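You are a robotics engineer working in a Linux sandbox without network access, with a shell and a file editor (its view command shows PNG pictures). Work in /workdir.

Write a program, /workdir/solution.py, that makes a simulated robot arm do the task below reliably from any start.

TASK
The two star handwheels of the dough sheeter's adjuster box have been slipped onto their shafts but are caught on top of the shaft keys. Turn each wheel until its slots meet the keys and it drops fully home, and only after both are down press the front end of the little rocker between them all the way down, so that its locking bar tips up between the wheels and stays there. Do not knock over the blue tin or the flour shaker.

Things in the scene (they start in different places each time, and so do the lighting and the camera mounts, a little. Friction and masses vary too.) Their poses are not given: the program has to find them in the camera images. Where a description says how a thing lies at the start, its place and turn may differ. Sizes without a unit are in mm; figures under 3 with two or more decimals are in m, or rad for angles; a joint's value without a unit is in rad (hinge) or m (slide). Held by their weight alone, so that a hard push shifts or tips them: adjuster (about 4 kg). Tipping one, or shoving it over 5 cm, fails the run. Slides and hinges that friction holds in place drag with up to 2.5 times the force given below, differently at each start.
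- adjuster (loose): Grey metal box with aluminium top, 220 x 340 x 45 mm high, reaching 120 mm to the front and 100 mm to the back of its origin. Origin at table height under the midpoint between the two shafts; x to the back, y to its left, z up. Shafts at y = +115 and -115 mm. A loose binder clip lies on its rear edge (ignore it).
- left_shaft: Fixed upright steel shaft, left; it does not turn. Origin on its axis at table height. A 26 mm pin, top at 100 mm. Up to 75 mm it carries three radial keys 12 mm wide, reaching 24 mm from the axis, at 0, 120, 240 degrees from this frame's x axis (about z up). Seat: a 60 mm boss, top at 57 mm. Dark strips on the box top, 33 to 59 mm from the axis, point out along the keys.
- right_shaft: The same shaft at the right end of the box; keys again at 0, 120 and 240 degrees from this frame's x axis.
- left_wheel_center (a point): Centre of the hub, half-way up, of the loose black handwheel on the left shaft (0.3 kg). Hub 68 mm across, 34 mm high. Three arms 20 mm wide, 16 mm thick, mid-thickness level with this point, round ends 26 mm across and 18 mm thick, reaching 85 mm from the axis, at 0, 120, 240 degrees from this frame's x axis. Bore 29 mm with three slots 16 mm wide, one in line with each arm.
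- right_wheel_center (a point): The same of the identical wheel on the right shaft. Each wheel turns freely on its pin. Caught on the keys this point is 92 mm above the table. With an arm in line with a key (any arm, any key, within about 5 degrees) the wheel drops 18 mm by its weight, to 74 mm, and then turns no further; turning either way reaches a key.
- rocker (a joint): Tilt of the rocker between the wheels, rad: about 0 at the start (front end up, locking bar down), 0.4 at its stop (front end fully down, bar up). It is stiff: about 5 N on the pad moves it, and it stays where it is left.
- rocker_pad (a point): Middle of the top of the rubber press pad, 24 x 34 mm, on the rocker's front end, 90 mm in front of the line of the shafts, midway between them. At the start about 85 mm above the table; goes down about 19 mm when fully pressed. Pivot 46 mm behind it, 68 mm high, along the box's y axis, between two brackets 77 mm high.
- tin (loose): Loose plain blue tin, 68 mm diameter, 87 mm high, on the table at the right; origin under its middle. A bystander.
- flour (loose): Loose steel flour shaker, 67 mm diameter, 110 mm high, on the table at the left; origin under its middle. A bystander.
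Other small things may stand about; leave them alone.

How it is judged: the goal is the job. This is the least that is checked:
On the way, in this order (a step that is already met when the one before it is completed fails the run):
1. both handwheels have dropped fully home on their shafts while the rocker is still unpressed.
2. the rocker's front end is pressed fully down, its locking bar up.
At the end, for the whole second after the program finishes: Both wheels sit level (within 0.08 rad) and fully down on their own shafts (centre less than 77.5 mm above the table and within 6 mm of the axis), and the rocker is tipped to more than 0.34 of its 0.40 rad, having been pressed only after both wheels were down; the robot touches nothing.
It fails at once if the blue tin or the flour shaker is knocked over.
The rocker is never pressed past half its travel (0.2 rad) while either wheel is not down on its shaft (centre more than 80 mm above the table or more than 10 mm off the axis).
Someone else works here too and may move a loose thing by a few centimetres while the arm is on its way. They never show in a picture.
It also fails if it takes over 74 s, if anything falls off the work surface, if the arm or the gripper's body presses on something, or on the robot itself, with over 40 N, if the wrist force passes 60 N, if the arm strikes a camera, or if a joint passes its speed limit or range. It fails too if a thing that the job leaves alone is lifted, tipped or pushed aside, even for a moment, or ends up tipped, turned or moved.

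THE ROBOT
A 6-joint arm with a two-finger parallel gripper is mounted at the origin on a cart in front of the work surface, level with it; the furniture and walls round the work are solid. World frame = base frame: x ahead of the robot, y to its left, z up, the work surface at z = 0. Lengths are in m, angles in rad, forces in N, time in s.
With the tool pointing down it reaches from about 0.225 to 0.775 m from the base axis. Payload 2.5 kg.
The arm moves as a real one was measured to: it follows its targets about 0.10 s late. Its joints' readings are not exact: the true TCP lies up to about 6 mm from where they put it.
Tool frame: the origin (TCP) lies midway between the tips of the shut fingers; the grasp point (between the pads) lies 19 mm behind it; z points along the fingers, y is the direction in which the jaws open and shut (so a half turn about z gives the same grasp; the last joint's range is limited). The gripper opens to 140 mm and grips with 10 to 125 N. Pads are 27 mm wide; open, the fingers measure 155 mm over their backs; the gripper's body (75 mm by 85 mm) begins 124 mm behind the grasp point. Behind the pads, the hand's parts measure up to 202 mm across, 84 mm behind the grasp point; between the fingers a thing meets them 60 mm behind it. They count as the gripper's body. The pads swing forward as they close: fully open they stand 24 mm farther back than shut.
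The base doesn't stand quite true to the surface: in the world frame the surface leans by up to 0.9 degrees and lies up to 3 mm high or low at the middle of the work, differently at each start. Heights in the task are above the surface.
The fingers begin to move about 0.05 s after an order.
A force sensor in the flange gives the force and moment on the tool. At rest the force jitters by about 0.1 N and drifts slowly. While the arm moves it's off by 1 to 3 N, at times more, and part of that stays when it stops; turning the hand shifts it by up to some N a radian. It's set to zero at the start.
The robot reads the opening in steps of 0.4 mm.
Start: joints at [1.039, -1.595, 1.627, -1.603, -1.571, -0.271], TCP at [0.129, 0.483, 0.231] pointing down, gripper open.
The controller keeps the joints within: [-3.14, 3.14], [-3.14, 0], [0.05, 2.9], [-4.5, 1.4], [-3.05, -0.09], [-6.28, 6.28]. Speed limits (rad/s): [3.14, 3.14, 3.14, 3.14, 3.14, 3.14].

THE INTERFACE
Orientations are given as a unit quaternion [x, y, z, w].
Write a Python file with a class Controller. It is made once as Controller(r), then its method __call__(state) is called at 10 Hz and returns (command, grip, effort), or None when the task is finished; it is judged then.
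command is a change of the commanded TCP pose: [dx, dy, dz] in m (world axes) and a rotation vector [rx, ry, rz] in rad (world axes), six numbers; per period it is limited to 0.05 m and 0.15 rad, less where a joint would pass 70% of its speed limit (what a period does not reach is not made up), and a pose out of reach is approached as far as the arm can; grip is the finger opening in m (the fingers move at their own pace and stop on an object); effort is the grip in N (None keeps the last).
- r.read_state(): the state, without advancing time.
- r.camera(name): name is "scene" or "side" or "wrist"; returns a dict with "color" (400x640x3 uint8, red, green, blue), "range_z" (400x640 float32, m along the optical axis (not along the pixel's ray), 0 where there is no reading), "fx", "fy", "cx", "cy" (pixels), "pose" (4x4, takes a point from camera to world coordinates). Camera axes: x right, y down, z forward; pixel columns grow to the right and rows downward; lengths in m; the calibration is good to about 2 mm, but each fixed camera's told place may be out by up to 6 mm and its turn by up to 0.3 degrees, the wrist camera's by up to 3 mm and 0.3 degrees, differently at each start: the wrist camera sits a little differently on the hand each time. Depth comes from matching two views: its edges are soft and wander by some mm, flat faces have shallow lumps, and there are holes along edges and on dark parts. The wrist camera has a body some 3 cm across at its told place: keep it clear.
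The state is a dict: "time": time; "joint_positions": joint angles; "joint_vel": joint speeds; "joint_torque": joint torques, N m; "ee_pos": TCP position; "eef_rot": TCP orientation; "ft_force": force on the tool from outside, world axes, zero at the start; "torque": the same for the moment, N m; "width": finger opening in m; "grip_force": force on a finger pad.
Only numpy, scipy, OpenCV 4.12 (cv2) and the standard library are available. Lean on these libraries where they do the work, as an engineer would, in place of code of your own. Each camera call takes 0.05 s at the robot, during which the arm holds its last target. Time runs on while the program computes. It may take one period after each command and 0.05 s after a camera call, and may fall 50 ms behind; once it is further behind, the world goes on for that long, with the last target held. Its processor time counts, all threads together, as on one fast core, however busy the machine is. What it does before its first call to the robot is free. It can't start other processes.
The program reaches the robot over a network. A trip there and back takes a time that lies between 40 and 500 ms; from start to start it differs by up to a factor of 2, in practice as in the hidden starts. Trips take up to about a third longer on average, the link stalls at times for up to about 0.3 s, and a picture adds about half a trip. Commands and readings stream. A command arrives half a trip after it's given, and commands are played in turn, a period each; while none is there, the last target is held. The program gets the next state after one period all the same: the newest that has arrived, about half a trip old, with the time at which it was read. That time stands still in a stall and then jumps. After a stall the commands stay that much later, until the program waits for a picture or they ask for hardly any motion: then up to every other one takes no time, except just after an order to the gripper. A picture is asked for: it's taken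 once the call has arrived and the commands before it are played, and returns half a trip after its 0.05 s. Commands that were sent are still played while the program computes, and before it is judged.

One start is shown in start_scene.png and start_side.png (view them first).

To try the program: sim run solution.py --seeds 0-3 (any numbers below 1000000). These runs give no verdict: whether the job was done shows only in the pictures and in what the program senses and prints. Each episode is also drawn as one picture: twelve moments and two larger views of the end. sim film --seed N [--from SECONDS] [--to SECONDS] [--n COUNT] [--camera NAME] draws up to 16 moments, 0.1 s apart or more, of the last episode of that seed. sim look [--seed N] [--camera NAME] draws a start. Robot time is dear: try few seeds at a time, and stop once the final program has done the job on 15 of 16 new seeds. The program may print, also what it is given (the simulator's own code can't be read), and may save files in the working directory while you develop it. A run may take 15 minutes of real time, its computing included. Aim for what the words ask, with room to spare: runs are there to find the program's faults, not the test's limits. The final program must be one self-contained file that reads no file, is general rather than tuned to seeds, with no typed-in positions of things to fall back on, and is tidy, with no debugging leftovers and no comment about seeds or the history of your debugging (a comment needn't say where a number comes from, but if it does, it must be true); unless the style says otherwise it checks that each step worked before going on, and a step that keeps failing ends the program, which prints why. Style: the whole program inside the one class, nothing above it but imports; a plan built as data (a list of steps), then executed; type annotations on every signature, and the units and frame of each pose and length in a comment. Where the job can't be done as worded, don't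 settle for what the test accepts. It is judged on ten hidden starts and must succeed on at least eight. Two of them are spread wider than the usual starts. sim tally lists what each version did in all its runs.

View /workdir/start_scene.png

View /workdir/start_side.png

```bash
cd /workdir; ls -la; sim --help; sim run --help; sim film --help; sim look --help; python3 -c "import scipy, matplotlib; print(scipy.__version__)"; nproc
```

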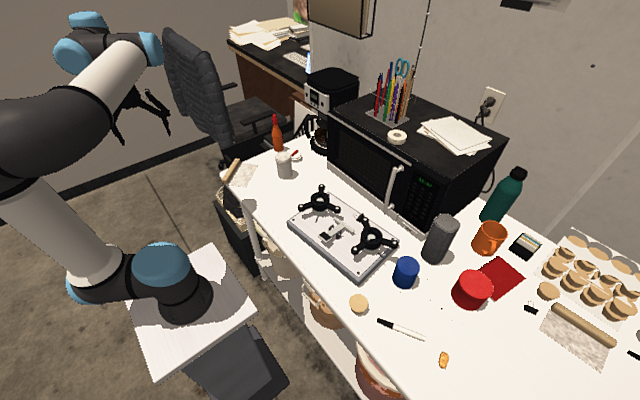

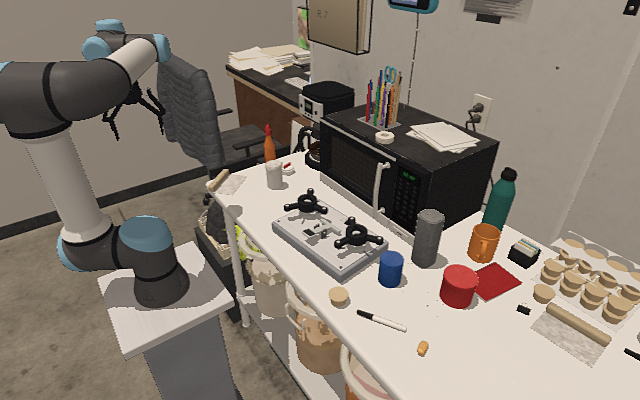

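```text
total 796
drwxr-xr-x  3 agent agent   4096 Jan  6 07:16 .
drwxr-xr-x 23 root  root    4096 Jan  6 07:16 ..
drwxr-xr-x  2 agent agent   4096 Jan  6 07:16 pics
-rw-r--r--  1 agent agent 397832 Jan  1  1970 start_scene.png
-rw-r--r--  1 agent agent 397521 Jan  1  1970 start_side.png
usage: sim [-h] {run,look,film,tally} ...

positional arguments:
  {run,look,film,tally}

options:
  -h, --help            show this help message and exit
usage: sim run [-h] [--seeds SEEDS] [--film] program

positional arguments:
  program

options:
  -h, --help     show this help message and exit
  --seeds SEEDS
  --film
usage: sim film [-h] [--seed SEED] [--from START] [--to STOP] [--n N]
                [--camera CAMERA]

options:
  -h, --help       show this help message and exit
  --seed SEED
  --from START
  --to STOP
  --n N
  --camera CAMERA
usage: sim look [-h] [--seed SEED] [--camera CAMERA]

options:
  -h, --help       show this help message and exit
  --seed SEED
  --camera CAMERA
4
Traceback (most recent call last):
  File "<string>", line 1, in <module>
    import scipy, matplotlib; print(scipy.__version__)
    ^^^^^^^^^^^^^^^^^^^^^^^^
ModuleNotFoundError: No module named 'matplotlib'
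```

```bash
cd /workdir; sim look --seed 1 --camera wrist; sim look --seed 1 --camera scene; sim look --seed 2 --camera side; sim look --seed 3 --camera side; ls pics; python3 -c "import scipy,cv2,numpy,sys; print(scipy.__version__,cv2.__version__,numpy.__version__,sys.version)"
```

```text
picture: /workdir/pics/look_1.png
picture: /workdir/pics/look_2.png
picture: /workdir/pics/look_3.png
picture: /workdir/pics/look_4.png
look_1.png
look_2.png
look_3.png
look_4.png
1.16.1 4.12.0 2.3.5 3.13.15 (main, Aug  5 2026, 12:25:43) [GCC 15.3.0]
```

View /workdir/pics/look_1.png

View /workdir/pics/look_2.png

View /workdir/pics/look_3.png

View /workdir/pics/look_4.png

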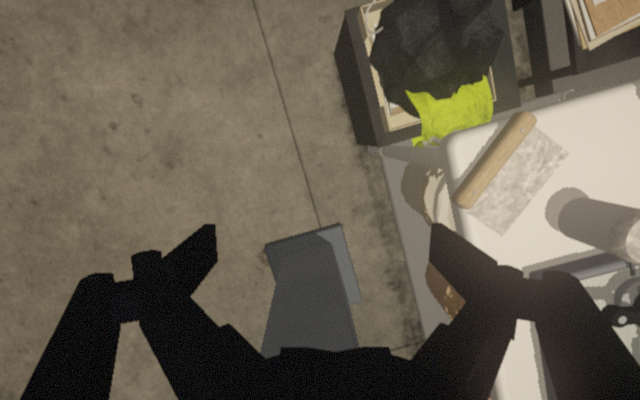

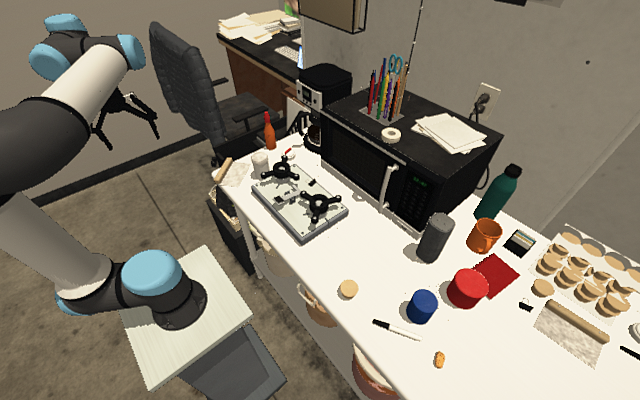

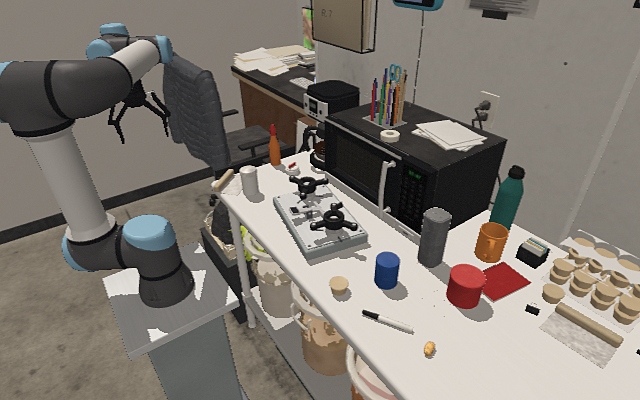

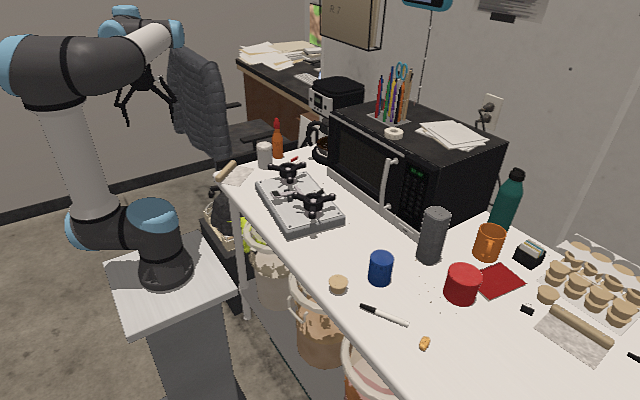

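```bash
cd /workdir; mkdir -p data; cat > probe0.py <<'E'
import numpy as np, pickle, time, os
class Controller:
    def __init__(s,r):
        s.r=r
    def __call__(s,st):
        d={'st':st}
        print(st)
        for n in ('scene','side','wrist'):
            d[n]=s.r.camera(n); print(s.r.read_state()['time'])
            print(n,d[n]['fx'],d[n]['cx'],d[n]['cy'],d[n]['pose'])
        pickle.dump(d,open('data/p0_%d.pkl'%len(os.listdir('data')),'wb'))
        return None
E
sim run probe0.py --seeds 1-2; ls data
```

```text
seed 1: ran (1.8 s)
  peaks (forces smoothed over 0.04 s; joint_speed as a share of its limit): {'wrist_N': 0.02, 'joint_speed': 0.0}
  printed:
    {'time': 0.0, 'joint_positions': array([ 1.038696, -1.5945  ,  1.6272  , -1.603512, -1.5708  , -0.271296]), 'joint_vel': array([-0.00048715,  0.00052178, -0.00129225, -0.00047871,  0.00380258,
            0.00236226]), 'joint_torque': array([-3.22277574e-01, -2.21736237e+01, -2.37244963e+01, -2.69771060e+00,
            2.00609435e-03,  3.01534937e-02]), 'ee_pos': array([0.12892679, 0.48310487, 0.23120006]), 'eef_rot': array([ 7.93050365e-01,  6.09156071e-01,  7.95431034e-06, -1.23060776e-06]), 'ft_force': array([0., 0., 0.]), 'torque': array([0.01072043, 0.00714654, 0.00403958]), 'grip_force': 0.0, 'width': 0.13986}
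    0.1167
    scene 292.8774052026213 321.24662281092645 199.21299450770076 [[ 0.76518513 -0.47980031  0.4292824   0.0983507 ]
     [-0.64370183 -0.55791944  0.52380708 -0.54959118]
     [-0.01181781 -0.67713925 -0.73576     0.85080327]
     [ 0.          0.          0.          1.        ]]
    0.3
    side 389.30447631664714 318.18836480625873 199.56932640719154 [[ 0.8158205  -0.35602843  0.45571994 -0.07800701]
     [-0.57801505 -0.47704088  0.66206541 -0.90356214]
     [-0.01831707 -0.80353952 -0.59496952  0.84984049]
     [ 0.          0.          0.          1.        ]]
    0.4667
    wrist 318.03851985788185 314.39821994210837 201.11540647730823 [[ 9.66526471e-01 -2.50969088e-01 -5.33019528e-02  1.37470878e-01]
     [-2.56565050e-01 -9.46223722e-01 -1.97066086e-01  5.50161689e-01]
     [-9.78076276e-04  2.04145007e-01 -9.78940172e-01  4.55614900e-01]
     [ 0.00000000e+00  0.00000000e+00  0.00000000e+00  1.00000000e+00]]
seed 2: ran (2.07 s)
  peaks (forces smoothed over 0.04 s; joint_speed as a share of its limit): {'wrist_N': 0.03, 'joint_speed': 0.0}
  printed:
    {'time': 0.0, 'joint_positions': array([ 1.03872 , -1.5945  ,  1.627212, -1.6035  , -1.570812, -0.271284]), 'joint_vel': array([-0.00096387, -0.00119936,  0.00177291,  0.00087491,  0.00179428,
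           -0.00190506]), 'joint_torque': array([ 1.19577567e-01, -2.29518062e+01, -2.37008635e+01, -2.67061738e+00,
           -1.68970960e-02, -2.33202553e-02]), 'ee_pos': array([0.12891449, 0.48309862, 0.23119296]), 'eef_rot': array([ 7.93046710e-01,  6.09160829e-01, -9.26837425e-07,  8.82537196e-06]), 'ft_force': array([0., 0., 0.]), 'torque': array([-0.00016457,  0.00155744,  0.00117446]), 'grip_force': 0.0, 'width': 0.13986}
    0.2333
    scene 292.8774052026213 321.24662281092645 199.21299450770076 [[ 0.77083032 -0.46719852  0.43306601  0.06474322]
     [-0.63703518 -0.56252903  0.52701734 -0.57778826]
     [-0.00260952 -0.68211923 -0.73123632  0.84334732]
     [ 0.          0.          0.          1.        ]]
    0.4667
    side 389.30447631664714 318.18836480625873 199.56932640719154 [[ 0.82022568 -0.32656722  0.46966338 -0.08563282]
     [-0.57168281 -0.43894719  0.69318405 -0.91795629]
     [-0.02021377 -0.83706584 -0.54672862  0.82511852]
     [ 0.          0.          0.          1.        ]]
    0.7083
    wrist 318.03851985788185 314.39821994210837 201.11540647730823 [[ 9.66526438e-01 -2.50969245e-01 -5.33018139e-02  1.37475264e-01]
     [-2.56565175e-01 -9.46223711e-01 -1.97065977e-01  5.50155510e-01]
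     [-9.77940644e-04  2.04144866e-01 -9.78940201e-01  4.55621270e-01]
     [ 0.00000000e+00  0.00000000e+00  0.00000000e+00  1.00000000e+00]]
2 run
p0_0.pkl
p0_1.pkl
```

```bash
cd /workdir; cat > viz.py <<'E'
import numpy as np, pickle, cv2
def cloud(c):
    z=c['range_z']; v,u=np.indices(z.shape)
    P=np.stack([(u-c['cx'])/c['fx']*z,(v-c['cy'])/c['fy']*z,z],-1)
    return P@c['pose'][:3,:3].T+c['pose'][:3,3], z>0
def top(cs,x0=0.1,x1=1.0,y0=-0.5,y1=0.6,res=0.002,zmax=0.15):
    H=np.full((int((x1-x0)/res),int((y1-y0)/res)),-1.0); C=np.zeros(H.shape+(3,),np.uint8)
    for c in cs:
        P,ok=cloud(c); p=P[ok]; col=c['color'][ok]
        i=((x1-p[:,0])/res).astype(int); j=((y1-p[:,1])/res).astype(int)
        m=(i>=0)&(i<H.shape[0])&(j>=0)&(j<H.shape[1])&(p[:,2]>-0.03)
        o=np.argsort(p[m,2]); i=i[m][o]; j=j[m][o]
        H[i,j]=p[m,2][o]; C[i,j]=col[m][o][:,::-1]
    h=cv2.applyColorMap(np.clip((H+0.01)/zmax*255,0,255).astype(np.uint8),cv2.COLORMAP_TURBO); h[H<-0.5]=0
    return np.hstack([h,C])
E
python3 -c "
from viz import *
d=pickle.load(open('data/p0_0.pkl','rb'))
cv2.imwrite('pics/a.png',np.vstack([top([d['scene']],res=0.003,zmax=0.15),top([d['side']],res=0.003,zmax=0.15),top([d['scene'],d['side']],res=0.003,zmax=0.5)]))
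from scipy.spatial.transform import Rotation as R
T=np.eye(4);T[:3,:3]=R.from_quat(d['st']['eef_rot']).as_matrix();T[:3,3]=d['st']['ee_pos']
print(T,np.linalg.inv(T)@d['wrist']['pose'])
"
```

View /workdir/pics/a.png

```text
[[ 2.57857762e-01  9.66182889e-01  1.11170731e-05  1.28926795e-01]
 [ 9.66182889e-01 -2.57857762e-01  1.16427007e-05  4.83104866e-01]
 [ 1.41156018e-05  7.73896500e-06 -1.00000000e+00  2.31200061e-01]
 [ 0.00000000e+00  0.00000000e+00  0.00000000e+00  1.00000000e+00]] [[ 1.33757794e-03 -9.78936615e-01 -2.04160021e-01  6.69954809e-02]
 [ 9.99998620e-01  1.51067283e-03 -6.91990782e-04 -9.03423872e-03]
 [ 9.85834111e-04 -2.04158813e-01  9.78937285e-01 -2.24413963e-01]
 [ 0.00000000e+00  0.00000000e+00  0.00000000e+00  1.00000000e+00]]
```

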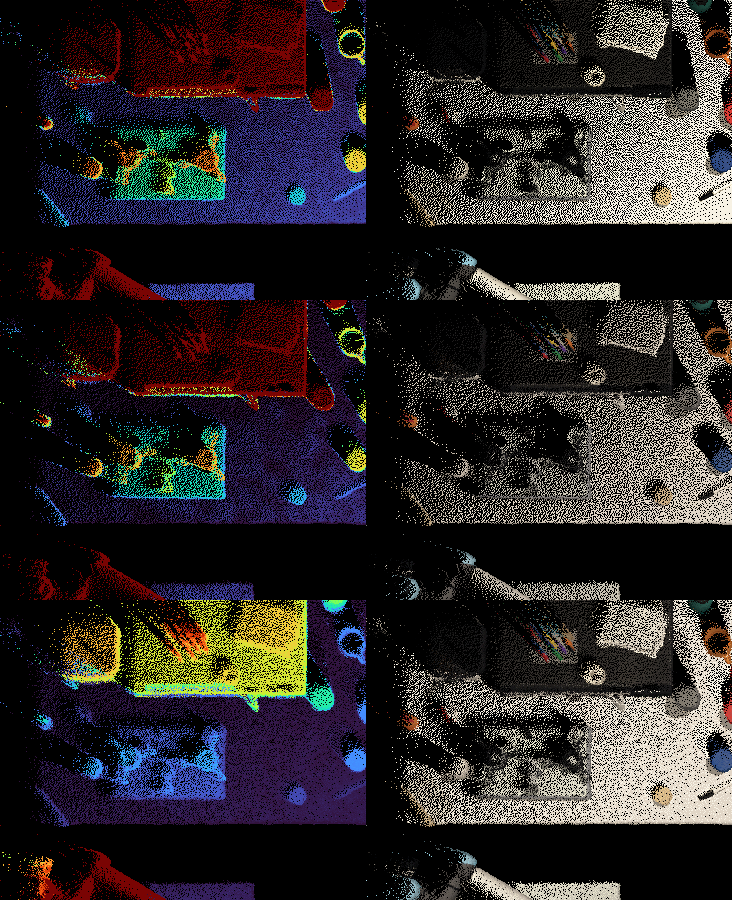

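```bash
cd /workdir; cat > probe1.py <<'E'
import numpy as np, pickle, time, os, cv2
from scipy.spatial.transform import Rotation as R
def cloud(c):
    z=c['range_z']; v,u=np.indices(z.shape)
    P=np.stack([(u-c['cx'])/c['fx']*z,(v-c['cy'])/c['fy']*z,z],-1)
    return (P@c['pose'][:3,:3].T+c['pose'][:3,3])[z>0]
def coarse(cs):
    res=0.006; x0,y0=0.2,-0.55; n=(110,180)
    S=np.zeros(n,np.float32)
    for c in cs:
        p=cloud(c); p=p[(p[:,0]>x0)&(p[:,0]<x0+n[0]*res)&(p[:,1]>y0)&(p[:,1]<y0+n[1]*res)&(p[:,2]>-0.03)]
        t=p[np.abs(p[:,2])<0.025]
        for tol in (0.01,0.006,0.004):
            k=np.linalg.lstsq(np.c_[t[:,:2],np.ones(len(t))],t[:,2],rcond=None)[0]
            t=p[np.abs(p[:,2]-p[:,:2]@k[:2]-k[2])<tol]
        h=p[:,2]-p[:,:2]@k[:2]-k[2]
        i=((p[:,:2]-[x0,y0])/res).astype(int)
        for m,w in ((np.abs(h-0.045)<0.01,1),(h<0.015,-1)):
            G=np.zeros(n,np.float32); G[i[m,0],i[m,1]]=w; S+=G
    best=None
    g=np.arange(-36,37)*res; X,Y=np.meshgrid(g,g,indexing='ij')
    for a in np.radians(np.arange(-90,90,4)):
        u=X*np.cos(a)+Y*np.sin(a); v=-X*np.sin(a)+Y*np.cos(a)
        K=((u>-0.12)&(u<0.1)&(np.abs(v)<0.17)).astype(np.float32)
        F=cv2.filter2D(S,-1,K,borderType=cv2.BORDER_CONSTANT); ij=np.unravel_index(F.argmax(),n)
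        if best is None or F[ij]>best[0]: best=(F[ij],x0+(ij[0]+.5)*res,y0+(ij[1]+.5)*res,a)
    return best
class Controller:
    def __init__(s,r):
        s.r=r; s.g=s.run(); s.grip=0.0; s.log=[]
    def __call__(s,st):
        s.st=st; s.log.append(st)
        c=next(s.g,None)
        return None if c is None else (c,s.grip,40)
    def move(s,p,yaw,v=0.3):
        Rt=R.from_euler('z',yaw)*R.from_euler('x',np.pi)
        d=np.r_[p-s.p,(Rt*s.R.inv()).as_rotvec()]
        n=int(max(np.linalg.norm(d[:3])/v,np.linalg.norm(d[3:])/0.8)*10*1.5)+2
        for w in np.diff((1-np.cos(np.linspace(0,np.pi,n+1)))/2): yield d*w
        s.p=np.array(p); s.R=Rt
    def wait(s,n):
        for _ in range(n): yield np.zeros(6)
    def run(s):
        s.p=s.st['ee_pos'].copy(); s.R=R.from_quat(s.st['eef_rot'])
        d={n:s.r.camera(n) for n in ('scene','side')}
        t=time.process_time();b=coarse([d['scene'],d['side']]); print(b,time.process_time()-t); d['b']=b
        o=np.array(b[1:3]); a=b[3]; ex=np.array([np.cos(a),np.sin(a)]); ey=np.array([-ex[1],ex[0]])
        d['w']=[]
        for (u,v,z) in ((-0.09,0,0.25),(-0.08,0,0.18),(-0.075,0.1,0.16),(-0.075,-0.1,0.16),(-0.13,0,0.15)):
            yield from s.move(np.r_[o+u*ex+v*ey,z],a); yield from s.wait(3)
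            c=s.r.camera('wrist'); c['st']=s.r.read_state(); d['w'].append(c); print(c['st']['time'],c['st']['ee_pos']-s.p,c['st']['ft_force'],c['st']['joint_positions'])
        d['log']=s.log
        pickle.dump(d,open('data/p1_%d.pkl'%len(os.listdir('data')),'wb'))
E
python3 -c "
from probe1 import *
for i in (0,1):
  d=pickle.load(open('data/p0_%d.pkl'%i,'rb')); print(coarse([d['scene'],d['side']]))
"; sim run probe1.py --seeds 1-3; ls data
```

```text
(np.float32(2232.0), np.float64(0.527), np.float64(0.10099999999999998), np.float64(-0.03490658503988659))
(np.float32(2294.0), np.float64(0.539), np.float64(0.0050000000000000044), np.float64(-0.17453292519943295))
seed 1: ran (9.87 s, 0.07 s of it while the program computed)
  peaks (forces smoothed over 0.04 s; joint_speed as a share of its limit): {'wrist_N': 1.45, 'joint_speed': 0.23}
  printed:
    (np.float32(2232.0), np.float64(0.527), np.float64(0.10099999999999998), np.float64(-0.03490658503988659)) 0.12664543899999997
    3.5333 [-9.42514512e-06 -6.04862558e-06 -6.95473705e-06] [-7.44970758  0.787204    0.0478659 ] [-0.068952 -1.719624  1.692684 -1.543836 -1.5708   -0.034044]
    4.5083 [-8.98609260e-06  5.27843090e-06 -1.08234537e-06] [-7.38430636  0.39694403  0.23703333] [-0.06816  -1.6845    1.841748 -1.728012 -1.570788 -0.033288]
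    5.6917 [-1.17321223e-05  8.70818213e-06 -9.74751696e-06] [-7.26045052 -0.37093867  0.23511961] [ 0.148344 -1.57608   1.792392 -1.787076 -1.570788  0.183204]
    7.3583 [-5.91210956e-06 -3.41948932e-06 -2.77862723e-06] [-7.27982176  0.4750205   0.06786584] [-0.295176 -1.7019    1.908696 -1.777572 -1.570788 -0.260268]
    8.525 [-4.11931800e-06 -1.94006310e-06  4.44176247e-06] [-7.02788473e+00 -1.42656345e-01 -1.16134282e-03] [-0.072444 -1.795308  2.009868 -1.78536  -1.5708   -0.037572]
seed 2: ran (10.75 s, 0.06 s of it while the program computed)
  peaks (forces smoothed over 0.04 s; joint_speed as a share of its limit): {'wrist_N': 1.47, 'joint_speed': 0.25}
  printed:
    (np.float32(2294.0), np.float64(0.539), np.float64(0.0050000000000000044), np.float64(-0.17453292519943295)) 0.118738605
    4.075 [1.08630144e-05 7.52625421e-07 7.05975556e-06] [-2.94373325 -0.79237492  0.18086005] [-0.25602  -1.715772  1.68942  -1.544472 -1.570776 -0.08148 ]
    5.1583 [ 2.27713867e-06 -5.34126041e-06  3.48416209e-07] [-2.74631991 -1.06427525  0.54405625] [-0.254172 -1.6803    1.838064 -1.728552 -1.5708   -0.07962 ]
    6.4 [ 3.48656225e-06  9.51408179e-07 -1.22117946e-06] [-2.70717183 -1.7627908   0.05110818] [-0.036432 -1.582392  1.798632 -1.78704  -1.570788  0.138108]
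    8.15 [ 1.70398787e-06  2.38390402e-06 -1.06353387e-05] [-2.22583702 -0.74115704 -0.01258806] [-0.47676  -1.685628  1.894656 -1.779804 -1.570788 -0.30222 ]
    9.3917 [8.67894843e-06 9.65288147e-06 1.58826763e-05] [-2.29215306 -1.78274293  0.01907516] [-0.264336 -1.792524  2.007744 -1.786044 -1.570788 -0.08982 ]
seed 3: ran (10.61 s, 0.05 s of it while the program computed)
  peaks (forces smoothed over 0.04 s; joint_speed as a share of its limit): {'wrist_N': 1.56, 'joint_speed': 0.21}
  printed:
    (np.float32(2306.0), np.float64(0.515), np.float64(0.08899999999999997), np.float64(-0.17453292519943295)) 0.11536670300000001
    3.925 [ 1.56610594e-06 -1.63322028e-06 -3.90799066e-06] [-0.34481082 -1.91552793 -0.47929333] [-0.069528 -1.74516   1.713756 -1.539372 -1.570812  0.105024]
    5.0083 [ 2.18210241e-06 -1.02190902e-05 -5.25411384e-06] [-0.33463904 -2.29271164  0.12307154] [-0.071988 -1.711728  1.865196 -1.724244 -1.570824  0.102552]
    6.25 [ 5.55609328e-06  2.72601508e-06 -1.99216326e-06] [-0.1559207  -2.79580583 -0.1033805 ] [ 0.14118  -1.572444  1.788756 -1.7871   -1.570812  0.315684]
    7.975 [ 2.70992409e-06 -1.56207945e-06 -8.77513111e-06] [ 0.32371167 -1.67740289 -0.57054788] [-0.313344 -1.766136  1.9614   -1.76604  -1.570812 -0.138804]
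    9.25 [ 1.18122994e-05 -9.63479886e-06  2.53676136e-06] [ 0.14547782 -2.75807112 -0.35614476] [-0.058476 -1.817232  2.026128 -1.779708 -1.570824  0.11604 ]
seed 1 drawn, picture: /workdir/pics/film_5_1.png
seed 2 drawn, picture: /workdir/pics/film_5_2.png
seed 3 drawn, picture: /workdir/pics/film_5_3.png
3 run
p0_0.pkl
p0_1.pkl
p1_2.pkl
p1_3.pkl
p1_4.pkl
```

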